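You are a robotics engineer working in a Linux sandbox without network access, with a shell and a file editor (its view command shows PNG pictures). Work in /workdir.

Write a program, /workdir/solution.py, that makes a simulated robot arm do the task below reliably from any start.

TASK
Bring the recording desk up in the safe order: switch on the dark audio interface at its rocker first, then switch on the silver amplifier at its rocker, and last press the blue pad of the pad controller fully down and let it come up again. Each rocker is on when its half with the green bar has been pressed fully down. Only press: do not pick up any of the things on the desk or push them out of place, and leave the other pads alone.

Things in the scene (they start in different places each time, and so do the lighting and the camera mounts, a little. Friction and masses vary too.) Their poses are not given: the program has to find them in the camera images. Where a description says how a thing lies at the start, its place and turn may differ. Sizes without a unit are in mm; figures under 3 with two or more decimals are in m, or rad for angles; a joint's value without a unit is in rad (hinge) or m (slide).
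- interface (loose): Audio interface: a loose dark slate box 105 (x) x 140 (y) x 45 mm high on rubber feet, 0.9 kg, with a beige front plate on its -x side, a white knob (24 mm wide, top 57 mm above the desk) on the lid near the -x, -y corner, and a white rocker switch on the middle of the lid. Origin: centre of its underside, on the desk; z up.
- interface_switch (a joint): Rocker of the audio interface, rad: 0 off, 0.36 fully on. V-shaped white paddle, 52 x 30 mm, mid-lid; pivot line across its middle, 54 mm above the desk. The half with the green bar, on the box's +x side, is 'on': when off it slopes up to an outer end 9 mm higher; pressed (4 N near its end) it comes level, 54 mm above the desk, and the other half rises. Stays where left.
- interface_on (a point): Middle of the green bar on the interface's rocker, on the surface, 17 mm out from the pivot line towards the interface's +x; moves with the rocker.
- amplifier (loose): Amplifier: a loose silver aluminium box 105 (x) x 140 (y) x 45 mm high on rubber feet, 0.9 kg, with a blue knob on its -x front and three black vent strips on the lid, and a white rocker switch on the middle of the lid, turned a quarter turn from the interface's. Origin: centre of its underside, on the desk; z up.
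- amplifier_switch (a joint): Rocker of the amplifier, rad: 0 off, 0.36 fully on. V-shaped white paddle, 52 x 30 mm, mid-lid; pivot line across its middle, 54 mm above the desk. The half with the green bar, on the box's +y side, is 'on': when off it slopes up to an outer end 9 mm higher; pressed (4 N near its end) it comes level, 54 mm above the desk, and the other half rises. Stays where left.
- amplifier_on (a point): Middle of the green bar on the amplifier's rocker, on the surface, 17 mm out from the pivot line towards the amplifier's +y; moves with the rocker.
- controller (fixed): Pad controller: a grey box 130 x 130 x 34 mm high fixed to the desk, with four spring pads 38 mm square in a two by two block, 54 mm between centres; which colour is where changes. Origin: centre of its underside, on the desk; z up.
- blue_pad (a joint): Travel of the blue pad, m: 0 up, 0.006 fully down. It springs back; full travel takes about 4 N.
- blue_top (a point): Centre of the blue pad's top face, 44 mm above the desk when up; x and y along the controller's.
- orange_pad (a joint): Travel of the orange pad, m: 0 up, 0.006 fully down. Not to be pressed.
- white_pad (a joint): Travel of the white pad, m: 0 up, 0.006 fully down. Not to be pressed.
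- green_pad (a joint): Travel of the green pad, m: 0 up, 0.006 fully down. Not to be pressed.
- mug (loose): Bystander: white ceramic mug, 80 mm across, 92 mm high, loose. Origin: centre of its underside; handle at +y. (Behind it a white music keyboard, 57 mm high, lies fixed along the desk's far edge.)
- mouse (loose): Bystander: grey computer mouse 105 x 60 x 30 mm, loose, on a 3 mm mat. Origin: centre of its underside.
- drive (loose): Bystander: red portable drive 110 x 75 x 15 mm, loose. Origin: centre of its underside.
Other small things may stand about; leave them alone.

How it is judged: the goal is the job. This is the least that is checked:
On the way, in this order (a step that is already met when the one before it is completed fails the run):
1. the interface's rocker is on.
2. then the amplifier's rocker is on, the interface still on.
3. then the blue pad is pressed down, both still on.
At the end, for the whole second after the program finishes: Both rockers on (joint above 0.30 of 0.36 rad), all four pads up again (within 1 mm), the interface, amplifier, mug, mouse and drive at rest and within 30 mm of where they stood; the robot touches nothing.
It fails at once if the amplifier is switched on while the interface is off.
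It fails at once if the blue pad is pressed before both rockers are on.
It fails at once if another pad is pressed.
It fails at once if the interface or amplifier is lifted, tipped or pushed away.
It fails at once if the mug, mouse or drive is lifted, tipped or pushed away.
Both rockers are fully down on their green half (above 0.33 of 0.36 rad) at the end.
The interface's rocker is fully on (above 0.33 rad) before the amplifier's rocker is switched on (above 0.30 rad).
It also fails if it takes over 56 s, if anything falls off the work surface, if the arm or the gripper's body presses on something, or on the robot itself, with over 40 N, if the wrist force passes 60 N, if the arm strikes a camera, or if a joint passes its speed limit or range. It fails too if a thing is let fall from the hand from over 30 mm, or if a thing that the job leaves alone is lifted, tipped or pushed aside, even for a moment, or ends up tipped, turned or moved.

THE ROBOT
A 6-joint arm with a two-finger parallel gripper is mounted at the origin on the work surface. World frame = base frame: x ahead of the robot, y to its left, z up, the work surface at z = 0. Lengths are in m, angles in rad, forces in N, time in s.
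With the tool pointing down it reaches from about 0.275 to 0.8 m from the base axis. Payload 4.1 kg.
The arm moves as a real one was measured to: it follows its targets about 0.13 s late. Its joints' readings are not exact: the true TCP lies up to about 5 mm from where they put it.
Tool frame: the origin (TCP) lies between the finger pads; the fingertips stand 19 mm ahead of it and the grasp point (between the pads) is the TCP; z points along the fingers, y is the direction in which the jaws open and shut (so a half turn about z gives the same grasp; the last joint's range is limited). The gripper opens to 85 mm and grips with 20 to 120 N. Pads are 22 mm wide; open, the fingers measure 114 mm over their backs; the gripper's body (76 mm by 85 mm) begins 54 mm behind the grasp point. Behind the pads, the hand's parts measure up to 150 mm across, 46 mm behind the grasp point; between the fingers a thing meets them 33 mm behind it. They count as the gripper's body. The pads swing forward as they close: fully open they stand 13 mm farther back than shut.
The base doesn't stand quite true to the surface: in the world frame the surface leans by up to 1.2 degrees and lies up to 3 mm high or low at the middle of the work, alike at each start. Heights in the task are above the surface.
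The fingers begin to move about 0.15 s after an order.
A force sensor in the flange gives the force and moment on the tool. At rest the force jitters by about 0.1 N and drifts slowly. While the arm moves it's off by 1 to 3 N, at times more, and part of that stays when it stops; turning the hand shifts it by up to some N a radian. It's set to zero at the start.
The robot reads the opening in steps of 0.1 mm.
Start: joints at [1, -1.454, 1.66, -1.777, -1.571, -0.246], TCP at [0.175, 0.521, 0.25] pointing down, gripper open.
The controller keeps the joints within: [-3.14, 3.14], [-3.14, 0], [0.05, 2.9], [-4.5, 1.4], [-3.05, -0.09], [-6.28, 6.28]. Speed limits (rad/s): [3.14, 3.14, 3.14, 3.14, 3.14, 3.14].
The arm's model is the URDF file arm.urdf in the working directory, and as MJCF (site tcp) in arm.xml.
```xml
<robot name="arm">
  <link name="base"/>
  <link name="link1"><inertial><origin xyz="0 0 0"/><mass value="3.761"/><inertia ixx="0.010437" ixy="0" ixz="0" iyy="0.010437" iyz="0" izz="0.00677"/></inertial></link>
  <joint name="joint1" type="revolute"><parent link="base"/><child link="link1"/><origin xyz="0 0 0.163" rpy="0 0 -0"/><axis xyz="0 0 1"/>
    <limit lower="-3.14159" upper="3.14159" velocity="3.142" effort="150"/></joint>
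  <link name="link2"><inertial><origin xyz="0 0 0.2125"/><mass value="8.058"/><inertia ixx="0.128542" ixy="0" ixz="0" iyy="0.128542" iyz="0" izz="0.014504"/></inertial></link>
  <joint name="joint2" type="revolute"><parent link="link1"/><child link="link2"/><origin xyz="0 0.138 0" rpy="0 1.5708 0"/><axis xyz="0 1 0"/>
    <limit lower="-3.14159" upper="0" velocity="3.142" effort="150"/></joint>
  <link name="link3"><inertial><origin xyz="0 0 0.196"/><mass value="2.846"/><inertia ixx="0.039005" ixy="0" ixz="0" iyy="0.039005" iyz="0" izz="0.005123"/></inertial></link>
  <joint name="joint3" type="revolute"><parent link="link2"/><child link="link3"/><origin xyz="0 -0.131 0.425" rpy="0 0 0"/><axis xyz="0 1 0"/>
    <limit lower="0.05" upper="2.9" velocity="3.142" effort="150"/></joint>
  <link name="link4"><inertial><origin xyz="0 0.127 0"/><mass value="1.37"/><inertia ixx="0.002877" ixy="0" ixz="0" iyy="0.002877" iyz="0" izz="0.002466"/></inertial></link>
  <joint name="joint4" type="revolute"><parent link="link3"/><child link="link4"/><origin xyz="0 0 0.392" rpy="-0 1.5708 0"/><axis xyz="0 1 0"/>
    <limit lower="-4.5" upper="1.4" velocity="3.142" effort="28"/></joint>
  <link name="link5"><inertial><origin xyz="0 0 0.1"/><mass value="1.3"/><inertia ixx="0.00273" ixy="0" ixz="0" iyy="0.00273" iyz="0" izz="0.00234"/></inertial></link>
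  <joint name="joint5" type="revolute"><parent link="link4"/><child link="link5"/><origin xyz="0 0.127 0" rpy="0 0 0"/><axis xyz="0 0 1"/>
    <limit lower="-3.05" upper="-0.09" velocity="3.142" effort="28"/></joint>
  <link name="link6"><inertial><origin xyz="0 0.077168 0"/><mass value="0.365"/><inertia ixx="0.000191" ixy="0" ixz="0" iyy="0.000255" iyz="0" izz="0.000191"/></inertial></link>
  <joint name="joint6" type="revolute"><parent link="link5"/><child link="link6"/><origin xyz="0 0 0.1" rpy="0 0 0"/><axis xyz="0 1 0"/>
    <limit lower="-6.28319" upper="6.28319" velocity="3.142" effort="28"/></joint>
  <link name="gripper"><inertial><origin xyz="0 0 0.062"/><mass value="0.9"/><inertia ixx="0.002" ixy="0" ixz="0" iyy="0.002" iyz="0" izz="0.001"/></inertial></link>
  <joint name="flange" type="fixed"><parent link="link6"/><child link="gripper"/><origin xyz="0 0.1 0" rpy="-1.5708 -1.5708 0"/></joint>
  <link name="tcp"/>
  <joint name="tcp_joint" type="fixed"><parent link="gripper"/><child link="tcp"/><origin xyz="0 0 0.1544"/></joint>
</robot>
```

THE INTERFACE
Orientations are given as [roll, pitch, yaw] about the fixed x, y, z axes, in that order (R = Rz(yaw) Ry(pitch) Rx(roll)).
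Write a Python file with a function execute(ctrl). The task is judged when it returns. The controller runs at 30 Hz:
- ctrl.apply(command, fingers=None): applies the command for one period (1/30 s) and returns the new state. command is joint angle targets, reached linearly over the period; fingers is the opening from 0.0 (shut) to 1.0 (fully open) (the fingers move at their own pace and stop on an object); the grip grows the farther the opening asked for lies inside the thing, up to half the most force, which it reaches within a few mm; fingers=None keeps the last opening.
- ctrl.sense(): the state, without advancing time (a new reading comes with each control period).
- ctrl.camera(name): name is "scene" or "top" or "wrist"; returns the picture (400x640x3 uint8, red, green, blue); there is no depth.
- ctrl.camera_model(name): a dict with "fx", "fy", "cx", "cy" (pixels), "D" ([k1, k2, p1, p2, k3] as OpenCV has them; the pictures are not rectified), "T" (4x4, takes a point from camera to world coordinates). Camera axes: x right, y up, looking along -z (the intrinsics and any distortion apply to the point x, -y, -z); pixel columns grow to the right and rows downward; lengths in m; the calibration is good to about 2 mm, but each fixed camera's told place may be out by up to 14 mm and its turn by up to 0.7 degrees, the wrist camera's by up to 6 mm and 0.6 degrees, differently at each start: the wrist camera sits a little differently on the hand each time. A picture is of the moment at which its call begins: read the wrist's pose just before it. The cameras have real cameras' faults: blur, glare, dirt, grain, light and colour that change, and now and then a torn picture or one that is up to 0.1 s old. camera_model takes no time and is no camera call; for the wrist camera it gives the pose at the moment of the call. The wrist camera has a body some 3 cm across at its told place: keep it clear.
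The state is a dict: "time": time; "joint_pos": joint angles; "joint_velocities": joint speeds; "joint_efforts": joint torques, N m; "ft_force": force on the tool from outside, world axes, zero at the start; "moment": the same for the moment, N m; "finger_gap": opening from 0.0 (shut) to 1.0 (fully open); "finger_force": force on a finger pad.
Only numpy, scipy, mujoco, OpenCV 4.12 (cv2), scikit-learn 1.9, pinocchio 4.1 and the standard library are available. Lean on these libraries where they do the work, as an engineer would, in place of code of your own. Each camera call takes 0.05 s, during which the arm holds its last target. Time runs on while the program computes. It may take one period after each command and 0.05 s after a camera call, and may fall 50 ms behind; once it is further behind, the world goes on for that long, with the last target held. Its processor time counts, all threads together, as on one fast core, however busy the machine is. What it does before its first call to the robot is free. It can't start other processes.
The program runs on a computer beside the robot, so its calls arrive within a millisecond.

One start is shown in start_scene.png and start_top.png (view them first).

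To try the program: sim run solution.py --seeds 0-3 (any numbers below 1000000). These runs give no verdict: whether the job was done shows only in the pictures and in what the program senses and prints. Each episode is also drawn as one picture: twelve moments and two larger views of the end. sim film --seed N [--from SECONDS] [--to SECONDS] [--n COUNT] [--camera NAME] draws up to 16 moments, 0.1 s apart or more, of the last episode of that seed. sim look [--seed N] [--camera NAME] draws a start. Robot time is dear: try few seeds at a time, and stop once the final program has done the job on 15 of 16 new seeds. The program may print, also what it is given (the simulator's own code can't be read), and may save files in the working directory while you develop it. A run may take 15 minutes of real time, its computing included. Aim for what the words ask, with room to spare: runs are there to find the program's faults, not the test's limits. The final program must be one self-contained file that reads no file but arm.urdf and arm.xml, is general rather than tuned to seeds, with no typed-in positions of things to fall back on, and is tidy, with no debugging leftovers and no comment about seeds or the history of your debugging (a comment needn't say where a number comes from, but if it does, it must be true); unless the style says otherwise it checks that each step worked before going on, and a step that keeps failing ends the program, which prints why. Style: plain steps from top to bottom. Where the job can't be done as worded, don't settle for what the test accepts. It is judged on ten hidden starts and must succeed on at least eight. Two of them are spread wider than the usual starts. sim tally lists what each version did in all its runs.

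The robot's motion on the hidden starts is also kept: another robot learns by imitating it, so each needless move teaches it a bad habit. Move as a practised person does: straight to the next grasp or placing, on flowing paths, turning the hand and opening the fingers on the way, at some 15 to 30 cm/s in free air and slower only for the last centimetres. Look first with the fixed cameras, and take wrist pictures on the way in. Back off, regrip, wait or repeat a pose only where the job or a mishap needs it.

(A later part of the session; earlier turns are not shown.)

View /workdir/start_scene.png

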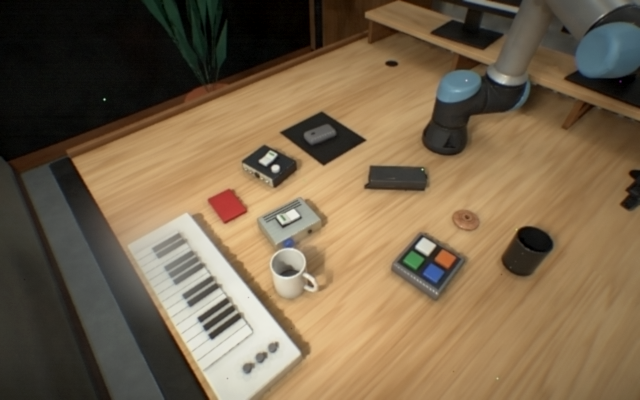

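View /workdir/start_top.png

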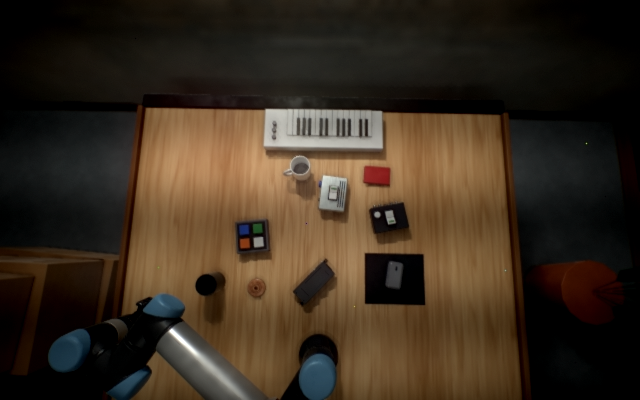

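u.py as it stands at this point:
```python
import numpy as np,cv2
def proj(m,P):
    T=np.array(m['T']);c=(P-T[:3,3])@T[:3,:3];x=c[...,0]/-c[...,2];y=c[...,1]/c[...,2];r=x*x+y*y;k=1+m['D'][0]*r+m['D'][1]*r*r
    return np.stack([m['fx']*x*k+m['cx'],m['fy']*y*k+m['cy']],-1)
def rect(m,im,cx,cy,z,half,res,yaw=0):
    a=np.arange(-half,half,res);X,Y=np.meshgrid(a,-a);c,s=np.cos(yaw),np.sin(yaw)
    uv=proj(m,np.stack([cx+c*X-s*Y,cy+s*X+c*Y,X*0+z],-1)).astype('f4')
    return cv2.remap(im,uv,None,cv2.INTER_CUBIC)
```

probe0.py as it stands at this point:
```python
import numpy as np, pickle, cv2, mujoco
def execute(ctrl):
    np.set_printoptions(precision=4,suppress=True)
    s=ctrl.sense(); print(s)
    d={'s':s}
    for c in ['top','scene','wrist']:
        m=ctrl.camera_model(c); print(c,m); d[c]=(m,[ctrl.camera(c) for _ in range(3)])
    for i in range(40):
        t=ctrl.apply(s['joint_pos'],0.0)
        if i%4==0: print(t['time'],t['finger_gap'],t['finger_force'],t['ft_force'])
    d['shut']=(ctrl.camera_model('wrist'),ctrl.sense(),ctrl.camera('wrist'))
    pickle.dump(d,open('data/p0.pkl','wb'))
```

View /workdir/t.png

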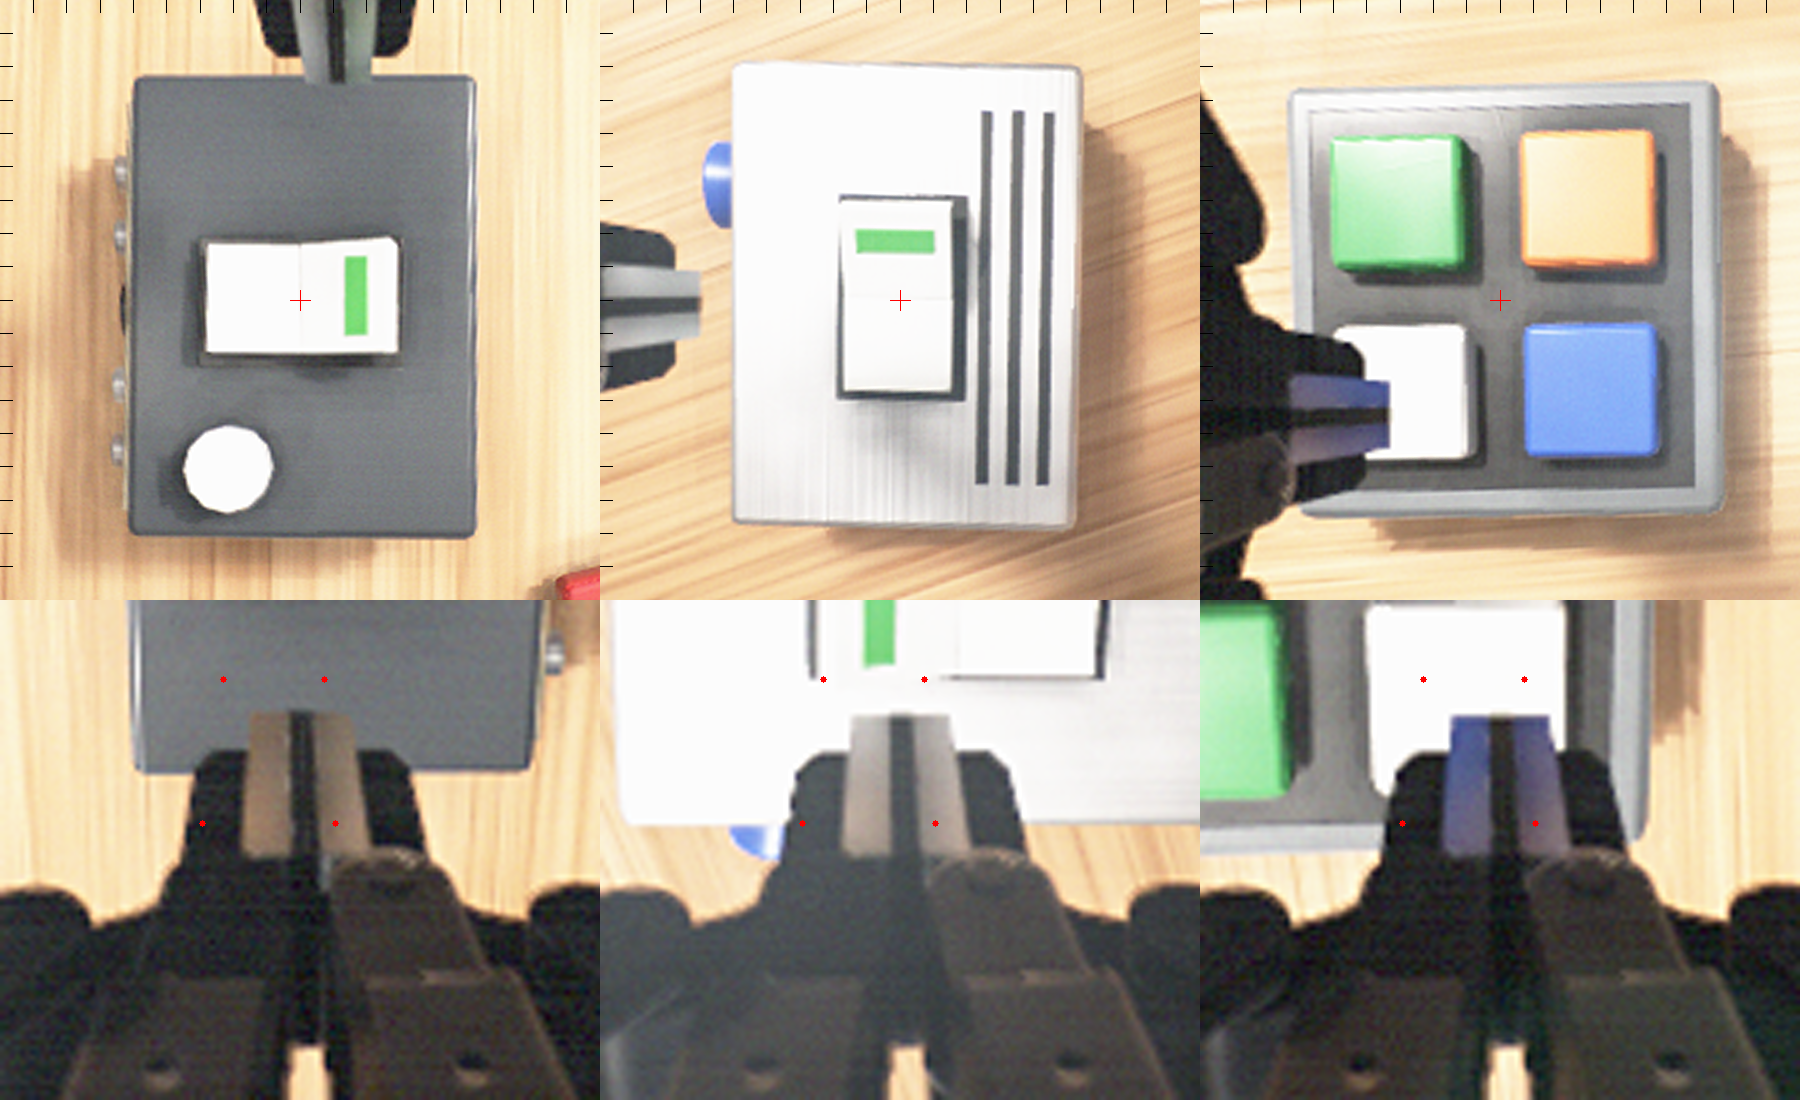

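```bash
cd /workdir; cat > vis.py <<'E'
"""Switch on the audio interface, then the amplifier, then press the blue pad.

The fixed cameras find the three devices by matching drawings of them. The hand
flies to each in one arc, corrects its aim from wrist pictures as it comes down,
and presses with shut fingertips. A press counts only if the force sensor felt
the switch give way and then reach its stop.
"""
from dataclasses import dataclass
from itertools import product

import cv2
import mujoco
import numpy as np
from scipy.interpolate import BPoly
from scipy.ndimage import map_coordinates, maximum_filter
from scipy.spatial.transform import Rotation

cv2.setNumThreads(1)

MM = 0.001
UP = np.array([0.0, 0.0, 1.0])


class StepFailed(Exception):
    """A step did not work, so the job must not go on."""


# ---------------------------------------------------------------- the devices

WOOD, BLACK, WHITE = (185, 140, 95), (35, 35, 37), (220, 220, 215)
SLATE, SILVER, GREY = (45, 47, 52), (160, 160, 160), (90, 92, 97)
GREEN, BLUE, OTHER_PAD = (65, 160, 70), (55, 85, 190), (150, 150, 105)
LID = 0.045  # height of the plane on which pictures and drawings are compared


def plate(x, y, z, length, width, slope=0.0):
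    """Corners of a rectangle about (x, y, z) that rises by `slope` along x."""
    return MM * np.array([(x + i * length / 2, y + j * width / 2, z + slope * i * length / 2)
                          for i, j in product((-1, 1), repeat=2)])


def block(x, y, bottom, top, length, width):
    return np.vstack([plate(x, y, z, length, width) for z in (bottom, top)])


def knob(x, y, bottom, top, radius):
    return MM * np.array([(x + radius * np.cos(a), y + radius * np.sin(a), z)
                          for a in np.arange(12) * np.pi / 6 for z in (bottom, top)])


def turned(points, yaw):
    c, s = np.cos(yaw), np.sin(yaw)
    return points @ np.array([[c, s, 0], [-s, c, 0], [0, 0, 1]])


def rocker(yaw):
    parts = [(block(0, 0, 45, 48, 60, 38), BLACK),
             (block(-13, 0, 51, 54, 26, 30), WHITE),
             (plate(12.5, 0, 58.5, 25, 30, slope=0.37), WHITE),
             (plate(16, 0, 60, 6, 22, slope=0.37), GREEN)]
    return [(turned(points, yaw), colour) for points, colour in parts]


@dataclass
class Device:
    name: str
    parts: list        # convex (points, colour) pieces, in drawing order
    spot: np.ndarray   # where the fingertips meet the switch
    hand_yaw: float    # lays the fingertips across a rocker; None if any turn will do
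    travel: float      # least travel that must be felt before the stop


@dataclass
class Pose:
    origin: np.ndarray
    yaw: float
    score: float = 0.0

    def to_world(self, points):
        return self.origin + turned(points, self.yaw)


INTERFACE = Device(
    "the interface's rocker",
    [(block(0, 0, 3, 45, 105, 140), SLATE), (knob(-20, -50, 50, 57, 12), WHITE), *rocker(0)],
    spot=MM * np.array([18, 0, 63]), hand_yaw=np.pi / 2, travel=4 * MM)
AMPLIFIER = Device(
    "the amplifier's rocker",
    [(block(-58, 35, 18, 30, 12, 24), BLUE), (block(0, 0, 3, 45, 105, 140), (125, 105, 85)),
     (plate(0, 0, 45, 105, 140), SILVER),
     *[(plate(x, 0, 45, 4, 112), BLACK) for x in (25, 34, 43)], *rocker(np.pi / 2)],
    spot=MM * np.array([0, 18, 63]), hand_yaw=0.0, travel=4 * MM)
CONTROLLER = Device(
    "the blue pad",  # its frame is taken so that the blue pad lies towards +x, +y
    [(block(0, 0, 0, 34, 130, 130), GREY), (plate(0, 0, 34, 116, 116), BLACK),
     *[(block(x, y, 40, 44, 38, 38), OTHER_PAD) for x, y in ((-27, -27), (-27, 27), (27, -27))],
     (block(27, 27, 40, 44, 38, 38), BLUE)],
    spot=MM * np.array([27, 27, 44]), hand_yaw=None, travel=2.5 * MM)


# --------------------------------------------------------------------- seeing

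class View:
    """A picture and the camera that took it."""

    def __init__(self, model, picture):
        self.picture = picture
        self.model = model
        self.axes = np.array(model["T"])[:3, :3]
        self.eye = np.array(model["T"])[:3, 3]
        self.visible = np.ones(picture.shape[:2], np.float32)

    def pixels(self, points):
        m = self.model
        local = (points - self.eye) @ self.axes
        x, y = -local[..., 0] / local[..., 2], local[..., 1] / local[..., 2]
        k1, k2, p1, p2, k3 = m["D"]
        r2 = x * x + y * y
        radial = 1 + r2 * (k1 + r2 * (k2 + r2 * k3))
        u = x * radial + 2 * p1 * x * y + p2 * (r2 + 2 * x * x)
        v = y * radial + 2 * p2 * x * y + p1 * (r2 + 2 * y * y)
        return np.stack([m["fx"] * u + m["cx"], m["fy"] * v + m["cy"]], -1)

    def plan(self, centre, half_size, cell):
        """The picture's features on a level grid at lid height, and the grid's x, y."""
        nx, ny = np.round(np.broadcast_to(half_size, 2) / cell)
        x, y = np.meshgrid(np.arange(-nx, nx + 1), np.arange(-ny, ny + 1))
        grid = centre + cell * np.dstack([x, y, 0 * x])
        pixels = self.pixels(grid + LID * UP).astype(np.float32)
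        image = cv2.remap(self.picture, pixels, None, cv2.INTER_LINEAR)
        visible = cv2.remap(self.visible, pixels, None, cv2.INTER_LINEAR) > 0.99
        return features(image, visible.astype(np.float32), cell), grid


OPPONENTS = np.float32([[1 / 3, 1 / 3, 1 / 3], [-1.2, -0.6, 1.8], [-1.2, 1.8, -0.6]])


def features(image, visible, cell):
    """Local contrast in brightness, blueness and greenness, whatever the light."""
    def around(a, size):
        k = 2 * round(size / cell / 2) + 1
        return cv2.blur(cv2.blur(a, (k, k)), (k, k)).reshape(*visible.shape, -1)

    def mean(a, size):
        return around(a * visible[..., None], size) / (around(visible, size) + 1e-4)

    image = image.astype(np.float32)
    tone = cv2.transform(np.log(image + 0.3 * image.mean() + 2), OPPONENTS)
    detail = (tone - mean(tone, 0.024)) * visible[..., None]
    energy = cv2.transform(detail * detail, np.ones((1, 3)))
    return detail / np.sqrt(around(energy, 0.030) + 0.1 ** 2)


def drawing(device, pose, eye, cell):
    """Features of the device as it would look from `eye`, on the grid of View.plan."""
    fine = int(np.ceil(cell / (0.7 * MM)))
    size = 2 * round(DRAWING_HALF / cell) + 1
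    canvas = cv2.merge([np.full((size * fine,) * 2, c, np.uint8) for c in WOOD])
    for points, colour in device.parts:
        rays = pose.to_world(points) - eye
        flat = eye + rays * (pose.origin[2] + LID - eye[2]) / rays[:, 2:] - pose.origin
        corners = flat[:, :2] * fine / cell + (size * fine - 1) / 2
        cv2.fillConvexPoly(canvas, cv2.convexHull(np.int32(16 * corners)), colour, shift=4)
    canvas = cv2.resize(canvas, (size, size), interpolation=cv2.INTER_AREA)
    return features(cv2.GaussianBlur(canvas, (0, 0), 0.7), np.ones((size, size), np.float32), cell)


DRAWING_HALF = 0.095


def likeness(plan, template):
    """Match at every shift: about 1 for a perfect one, about 0 for none."""
    return cv2.matchTemplate(plan, template, cv2.TM_CCORR) / np.sum(template * template)


def match(view, device, guess, reach, cell, turns=(0.0,)):
    """The best pose within `reach` of the guess, over the given changes of its yaw."""
    plan, grid = view.plan(guess.origin, DRAWING_HALF + reach, cell)
    found = []
    for turn in turns:
        template = drawing(device, Pose(guess.origin, guess.yaw + turn), view.eye, cell)
        _, score, _, (col, row) = cv2.minMaxLoc(likeness(plan, template))
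        edge = len(template) // 2
        found.append(Pose(grid[row + edge, col + edge], guess.yaw + turn, score))
    return max(found, key=lambda pose: pose.score)
E
cat > t1.py <<'E'
from vis import *
import pickle,glob,time,sys
from multiprocessing import Pool
from u import rect
d=pickle.load(open('data/p0.pkl','rb'))
cam=sys.argv[1]
def one(s):
    v=View(d[cam][0],cv2.imread(f'looks/{cam}_{s}.png')[...,::-1].copy());t=time.process_time()
    C=np.array([.5,0,0]);cell=.005
    plan,grid=v.plan(C,(.42,.7),cell);out=[];ims=[]
    for dev in (INTERFACE,AMPLIFIER,CONTROLLER):
        yaws=np.radians(np.arange(0,360,10));S=np.array([likeness(plan,drawing(dev,Pose(C,y),v.eye,cell)) for y in yaws]);e=round(DRAWING_HALF/cell)
        B=S.max(0);pk=np.argwhere(B==maximum_filter(B,17));pk=pk[np.argsort(-B[tuple(pk.T)])][:3];R=[]
        for r,c in pk:
            p=Pose(grid[r+e,c+e],yaws[S[:,r,c].argmax()])
            R.append(sorted([match(v,dev,p,.02,.0025,np.radians([-4,0,4])+k*np.pi/2) for k in range(4)],key=lambda p:-p.score))
        i=np.argmax([r[0].score for r in R]);R.sort(key=lambda r:-r[0].score);p=R[0][0]
        out.append([B[tuple(pk[0])],B[tuple(pk[1])],i,p.score,R[0][1].score,R[1][0].score]);ims.append(rect(v.model,v.picture,*p.origin[:2],.045,.09,.002,p.yaw))
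    im=np.hstack(ims);cv2.putText(im,str(s),(0,12),0,.45,(255,0,255))
    return out,im,time.process_time()-t
r=Pool(4).map(one,range(80));np.set_printoptions(precision=2,suppress=True,linewidth=170)
A=np.array([x[0] for x in r]);print(np.mean([x[2] for x in r]));print(np.median(A,0));print(A.min(0));print(A.max(0))
for k in range(3):
  for n,m in(('coarse',A[:,k,0]-A[:,k,1]),('flip',A[:,k,3]-A[:,k,4]),('other',A[:,k,3]-A[:,k,5])):print(k,n,np.argsort(m)[:4],np.sort(m)[:4])
cv2.imwrite(f'r_{cam}.png',np.vstack([np.hstack([x[1] for x in r[i:i+5]]) for i in range(0,80,5)])[...,::-1])
E
export OMP_NUM_THREADS=1 OPENBLAS_NUM_THREADS=1; python3 t1.py top; python3 t1.py scene
```

View /workdir/r_top.png

View /workdir/r_scene.png

```text
0.9394804805625002
[[0.68 0.39 0.   0.65 0.57 0.37]
 [0.7  0.38 0.   0.71 0.49 0.34]
 [0.64 0.35 0.   0.65 0.5  0.34]]
[[0.35 0.25 0.   0.34 0.29 0.24]
 [0.37 0.24 0.   0.38 0.19 0.16]
 [0.39 0.23 0.   0.41 0.29 0.18]]
[[0.85 0.46 2.   0.77 0.69 0.46]
 [0.9  0.49 0.   0.84 0.6  0.45]
 [0.76 0.41 0.   0.73 0.58 0.39]]
0 coarse [39 37 29 74] [0.   0.01 0.06 0.07]
0 flip [39 37 75 62] [0.   0.05 0.06 0.06]
0 other [37 39 51 72] [0.01 0.02 0.06 0.1 ]
1 coarse [53 11 72 13] [0.08 0.1  0.1  0.12]
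1 flip [53 31 40 18] [0.09 0.12 0.12 0.13]
1 other [72 53 11 15] [0.1  0.1  0.14 0.16]
2 coarse [39 78  9 13] [0.15 0.18 0.19 0.19]
2 flip [ 3  7 48 39] [0.1  0.11 0.11 0.12]
2 other [39  9 78 13] [0.2  0.21 0.22 0.23]
0.9262009417624999
[[0.47 0.25 0.   0.53 0.42 0.24]
 [0.52 0.3  0.   0.52 0.39 0.27]
 [0.47 0.25 0.   0.51 0.41 0.27]]
[[0.24 0.2  0.   0.21 0.19 0.18]
 [0.29 0.25 0.   0.26 0.23 0.21]
 [0.25 0.16 0.   0.23 0.21 0.17]]
[[0.61 0.31 0.   0.67 0.58 0.34]
 [0.68 0.42 2.   0.72 0.55 0.37]
 [0.62 0.36 0.   0.65 0.52 0.37]]
0 coarse [50 57 62 75] [0.02 0.03 0.06 0.07]
0 flip [16 50 78 35] [0.01 0.02 0.05 0.05]
0 other [50 45 60 11] [0.02 0.09 0.1  0.12]
1 coarse [52 18 48  8] [0.01 0.01 0.01 0.02]
1 flip [ 3 74 52 18] [0.   0.01 0.02 0.02]
1 other [ 8 18 52 48] [0.   0.01 0.03 0.06]
2 coarse [ 8 60 76 37] [0.05 0.06 0.06 0.12]
2 flip [ 8 76 20 49] [0.03 0.03 0.05 0.05]
2 other [ 8 20 76 60] [0.01 0.05 0.08 0.09]
```

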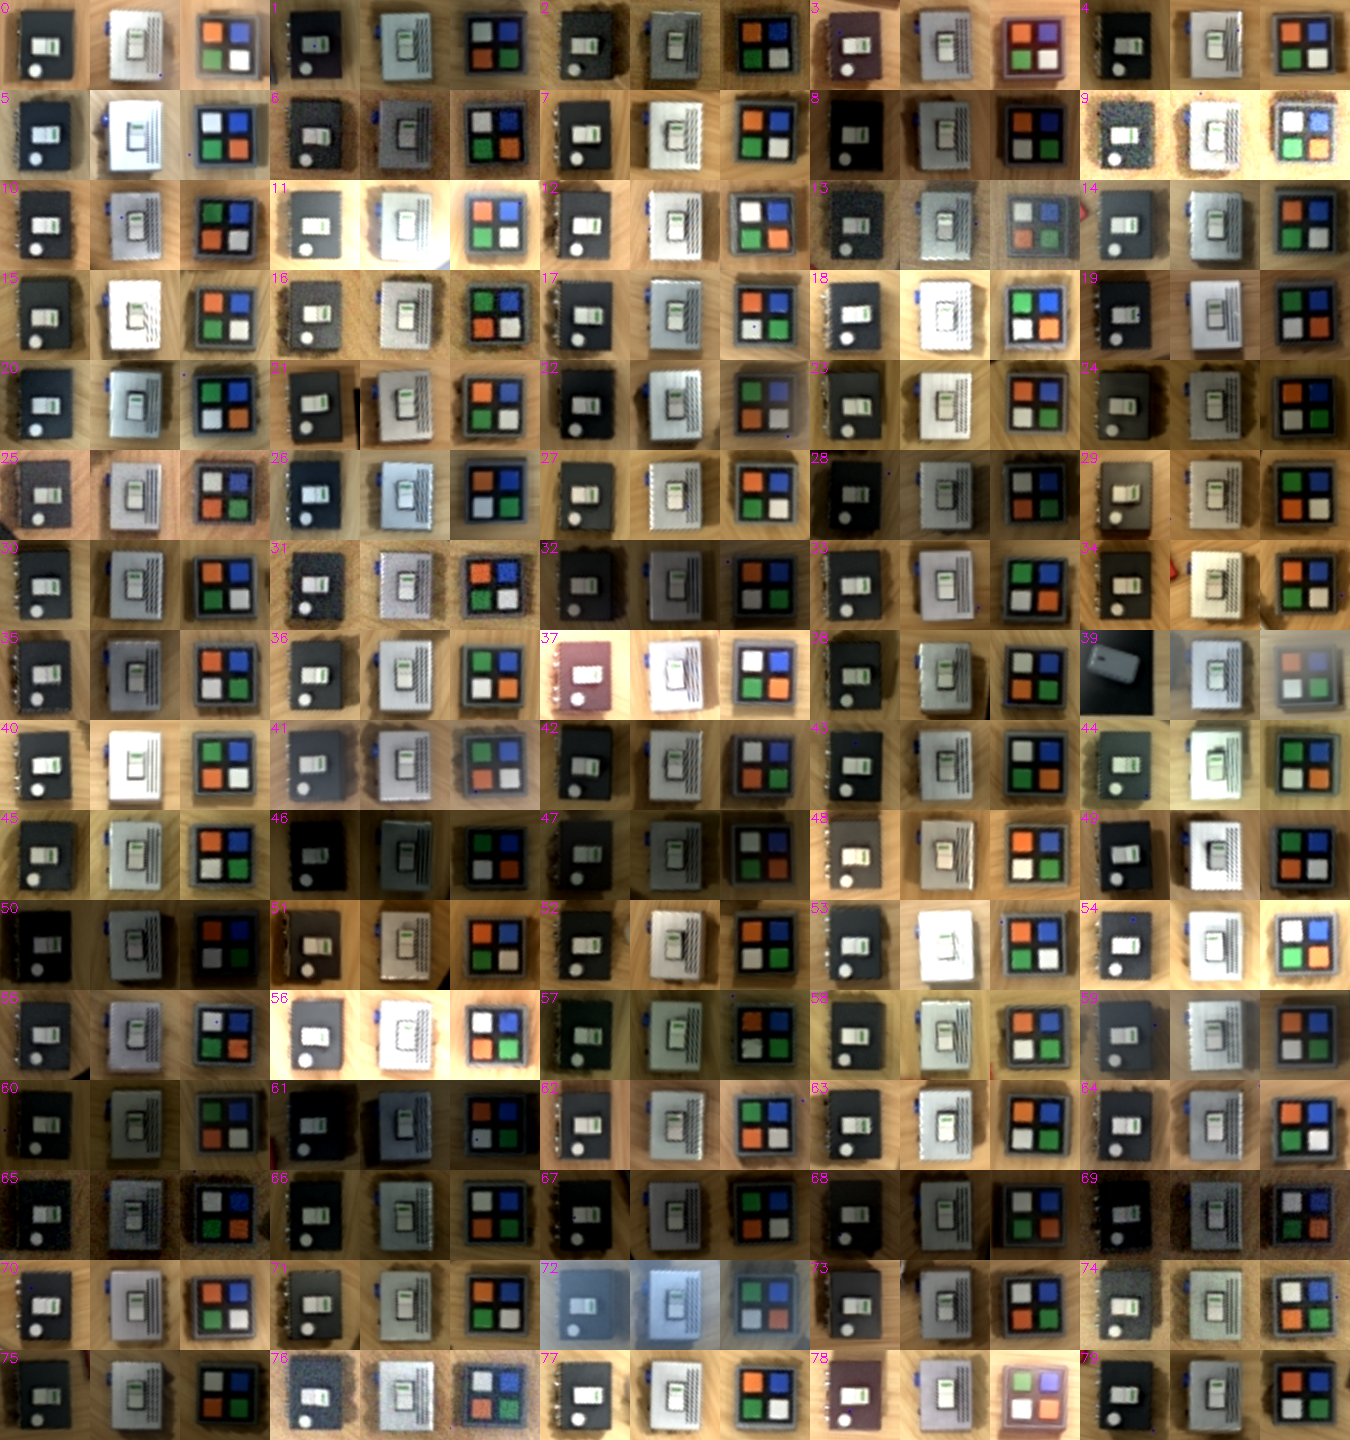

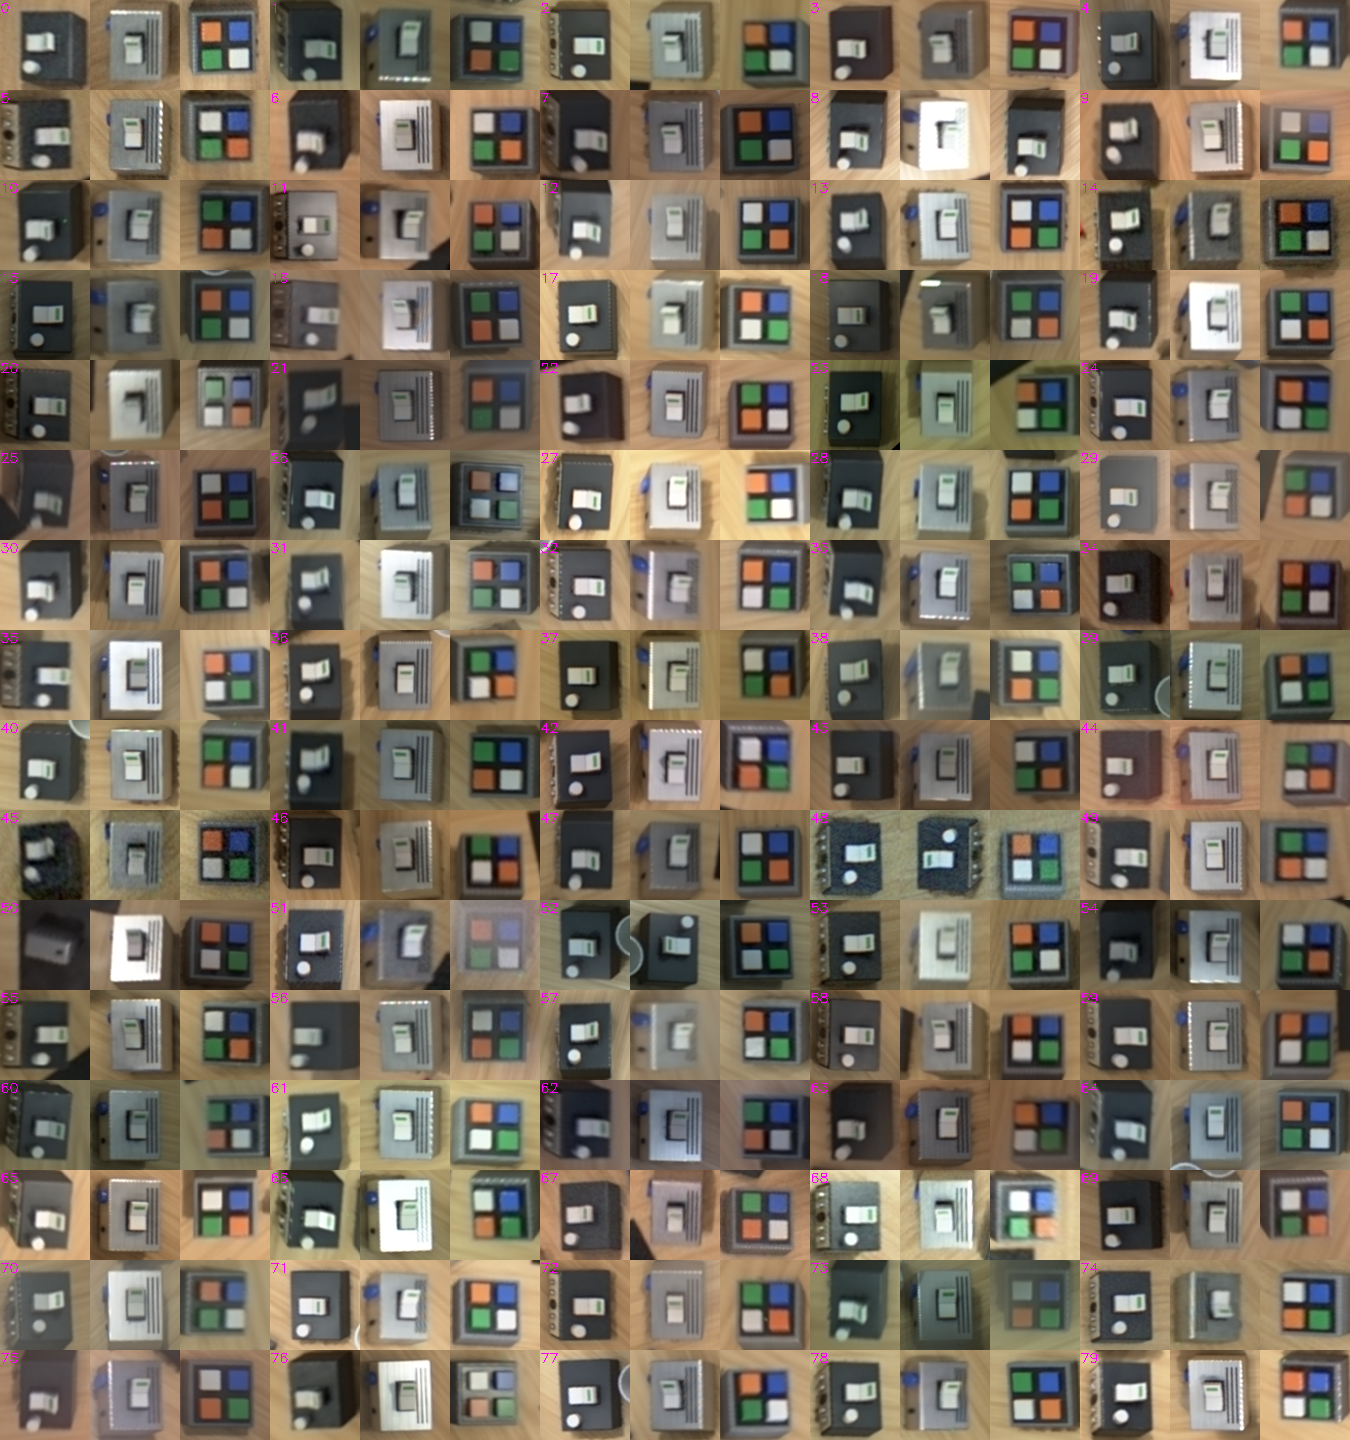

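```bash
cd /workdir; export OMP_NUM_THREADS=1 OPENBLAS_NUM_THREADS=1
sed -i 's|cv2.TM_CCORR) / np.sum(template \* template)|cv2.TM_CCORR_NORMED)|; s/+ 0.1 \*\* 2/+ 0.07 ** 2/' vis.py
sed -i 's/cell=.005/cell=.006/; s/np.arange(0,360,10)/np.arange(0,360,15)/; s/\[-4,0,4\]/[-5,0,5]/' t1.py; python3 t1.py top; python3 t1.py scene
cat > cal.py <<'E'


def wrist_offset(view, tip, hand):
    """How far the wrist camera sits from its told place, in tool axes.

    It is the shift that lays the open finger pads' outline on the picture's edges.
    """
    tone = cv2.GaussianBlur(np.log(view.picture.mean(2) + 12), (0, 0), 0.8)
    slope_v, slope_u = np.gradient(tone)
    across = np.arange(-8, 8.1, 0.5)
    shifts = MM * np.array(list(product(across, across, np.arange(-6, 6.1, 1.5))))
    score = np.zeros(len(shifts))
    for side, ends in product((-1, 1), zip(PAD_OUTLINE, PAD_OUTLINE[1:])):
        edge = np.linspace(*ends, 8)[1:-1] * (1, side, 1)
        u, v = view.pixels(tip + (edge - shifts[:, None]) @ hand.T).T
        du, dv = u[-1] - u[0], v[-1] - v[0]
        step = (map_coordinates(slope_u, (v, u), order=1) * dv
                - map_coordinates(slope_v, (v, u), order=1) * du) / np.hypot(du, dv)
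        score += np.sqrt(np.abs(step.mean(0)))
    return shifts[score.argmax()]
E
cat > t2.py <<'E'
from vis import *
import pickle,time,os
exec(open('cal.py').read())
PAD_OUTLINE=MM*np.array([(11,49.5,-33),(11,49.5,-13),(11,42.5,-13),(-11,42.5,-13),(-11,42.5,-33)])
d=pickle.load(open('data/p0.pkl','rb'))
m=mujoco.MjModel.from_xml_path('arm.xml');D=mujoco.MjData(m);D.qpos[:]=d['s']['joint_pos'];mujoco.mj_forward(m,D);R=D.site_xmat[0].reshape(3,3);tip=D.site_xpos[0]+.019*R[:,2]
ims=[]
for s in list(range(12))+list(range(24,48)):
    v=View(d['wrist'][0],cv2.imread(f'looks/wrist_{s}.png')[...,::-1].copy());t=time.process_time();o=wrist_offset(v,tip,R);print(s,o*1e3,round(time.process_time()-t,2),end='; ')
    r=cv2.resize(v.picture[240:315,220:445],None,fx=2.8,fy=2.8,interpolation=cv2.INTER_CUBIC);r=np.uint8(255*(r/r.max())**.7)
    for sd in(-1,1):
      for p in v.pixels(tip+(PAD_OUTLINE*(1,sd,1)-o)@R.T):cv2.circle(r,tuple(np.int32((p-(219.5,239.5))*2.8)),2,(0,255,0),-1)
    ims.append(r)
    if s==0:print('shut tip',v.pixels(tip+R@(np.array([.011,0,0])-o)))
cv2.imwrite('t.png',np.vstack([np.hstack(ims[i:i+3]) for i in range(0,27,3)])[...,::-1])
E
python3 t2.py
```

View /workdir/t.png

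```text
0.5853449255625
[[0.66 0.39 0.   0.62 0.55 0.37]
 [0.6  0.38 0.   0.65 0.46 0.32]
 [0.63 0.3  0.   0.65 0.5  0.26]]
[[0.39 0.28 0.   0.38 0.32 0.21]
 [0.4  0.23 0.   0.47 0.25 0.19]
 [0.47 0.25 0.   0.52 0.36 0.18]]
[[0.82 0.48 2.   0.75 0.68 0.46]
 [0.75 0.46 1.   0.74 0.54 0.41]
 [0.75 0.41 0.   0.73 0.58 0.36]]
0 coarse [51 37 24 29] [0.02 0.03 0.04 0.06]
0 flip [51 20 11 56] [0.02 0.05 0.06 0.06]
0 other [51 37 65  2] [0.   0.05 0.06 0.12]
1 coarse [72 53 59 49] [0.01 0.03 0.03 0.08]
1 flip [53 49 34 31] [0.1  0.11 0.11 0.12]
1 other [72 15 53 59] [0.12 0.17 0.19 0.21]
2 coarse [69 61 60 65] [0.13 0.13 0.16 0.17]
2 flip [ 7  3 48 68] [0.1  0.1  0.11 0.12]
2 other [68 69 65 60] [0.21 0.23 0.26 0.26]
0.5816701849125
[[0.53 0.31 0.   0.55 0.45 0.26]
 [0.54 0.34 0.   0.57 0.42 0.28]
 [0.5  0.27 0.   0.56 0.45 0.24]]
[[0.29 0.24 0.   0.36 0.28 0.18]
 [0.32 0.26 0.   0.27 0.25 0.21]
 [0.28 0.22 0.   0.26 0.23 0.2 ]]
[[0.69 0.43 2.   0.8  0.7  0.37]
 [0.67 0.43 2.   0.71 0.56 0.38]
 [0.64 0.35 1.   0.67 0.56 0.31]]
0 coarse [35 50 21 24] [0.01 0.01 0.05 0.07]
0 flip [16 35 50 60] [0.02 0.05 0.05 0.06]
0 other [22 45 11 50] [0.08 0.09 0.14 0.14]
1 coarse [ 8 38 52 50] [0.01 0.03 0.04 0.04]
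1 flip [ 3 74 18 52] [0.   0.01 0.02 0.02]
1 other [18 52 48  8] [0.   0.01 0.01 0.05]
2 coarse [ 8 29 76 33] [0.   0.08 0.1  0.11]
2 flip [ 8 76  4 20] [0.03 0.04 0.05 0.05]
2 other [ 8 76 20 44] [0.   0.1  0.15 0.16]
0 [ 1.  -3.5  6. ] 0.07; shut tip [332.45781171 250.60628833]
1 [0.5 2.  6. ] 0.06; 2 [ 3.  -2.5  1.5] 0.07; 3 [-2. -2.  6.] 0.07; 4 [-3.  -2.  -1.5] 0.06; 5 [-6.  -3.   1.5] 0.06; 6 [-1.  -3.5  6. ] 0.06; 7 [-1.5 -0.5  6. ] 0.06; 8 [0. 0. 6.] 0.06; 9 [-1.5 -4.5  6. ] 0.06; 10 [2.  1.5 1.5] 0.06; 11 [ 3.  -3.5  3. ] 0.06; 24 [-6.5  2.5  1.5] 0.07; 25 [1.  1.5 4.5] 0.07; 26 [ 3.  -0.5  4.5] 0.07; 27 [-2.  -5.5  3. ] 0.07; 28 [-4.   0.5  1.5] 0.07; 29 [ 1.5 -2.5  6. ] 0.07; 30 [ 2.  -2.5  1.5] 0.08; 31 [-4.5 -6.   4.5] 0.08; 32 [-2. -1.  6.] 0.07; 33 [-3.5  0.5 -4.5] 0.07; 34 [2.5 0.  4.5] 0.07; 35 [ 2. -3.  0.] 0.06; 36 [-2.5 -4.   1.5] 0.06; 37 [ 0.  -0.5  0. ] 0.08; 38 [ 1.5 -3.   6. ] 0.07; 39 [-4.5 -4.5  6. ] 0.07; 40 [-1.  2.  0.] 0.07; 41 [-4.5 -1.5  6. ] 0.07; 42 [-1.   0.5  4.5] 0.07; 43 [-2.  1. -3.] 0.07; 44 [-1.  2.  6.] 0.08; 45 [ 1.5 -1.5  3. ] 0.07; 46 [-5.5 -1.5  4.5] 0.07; 47 [-4. -1.  0.] 0.07;
```

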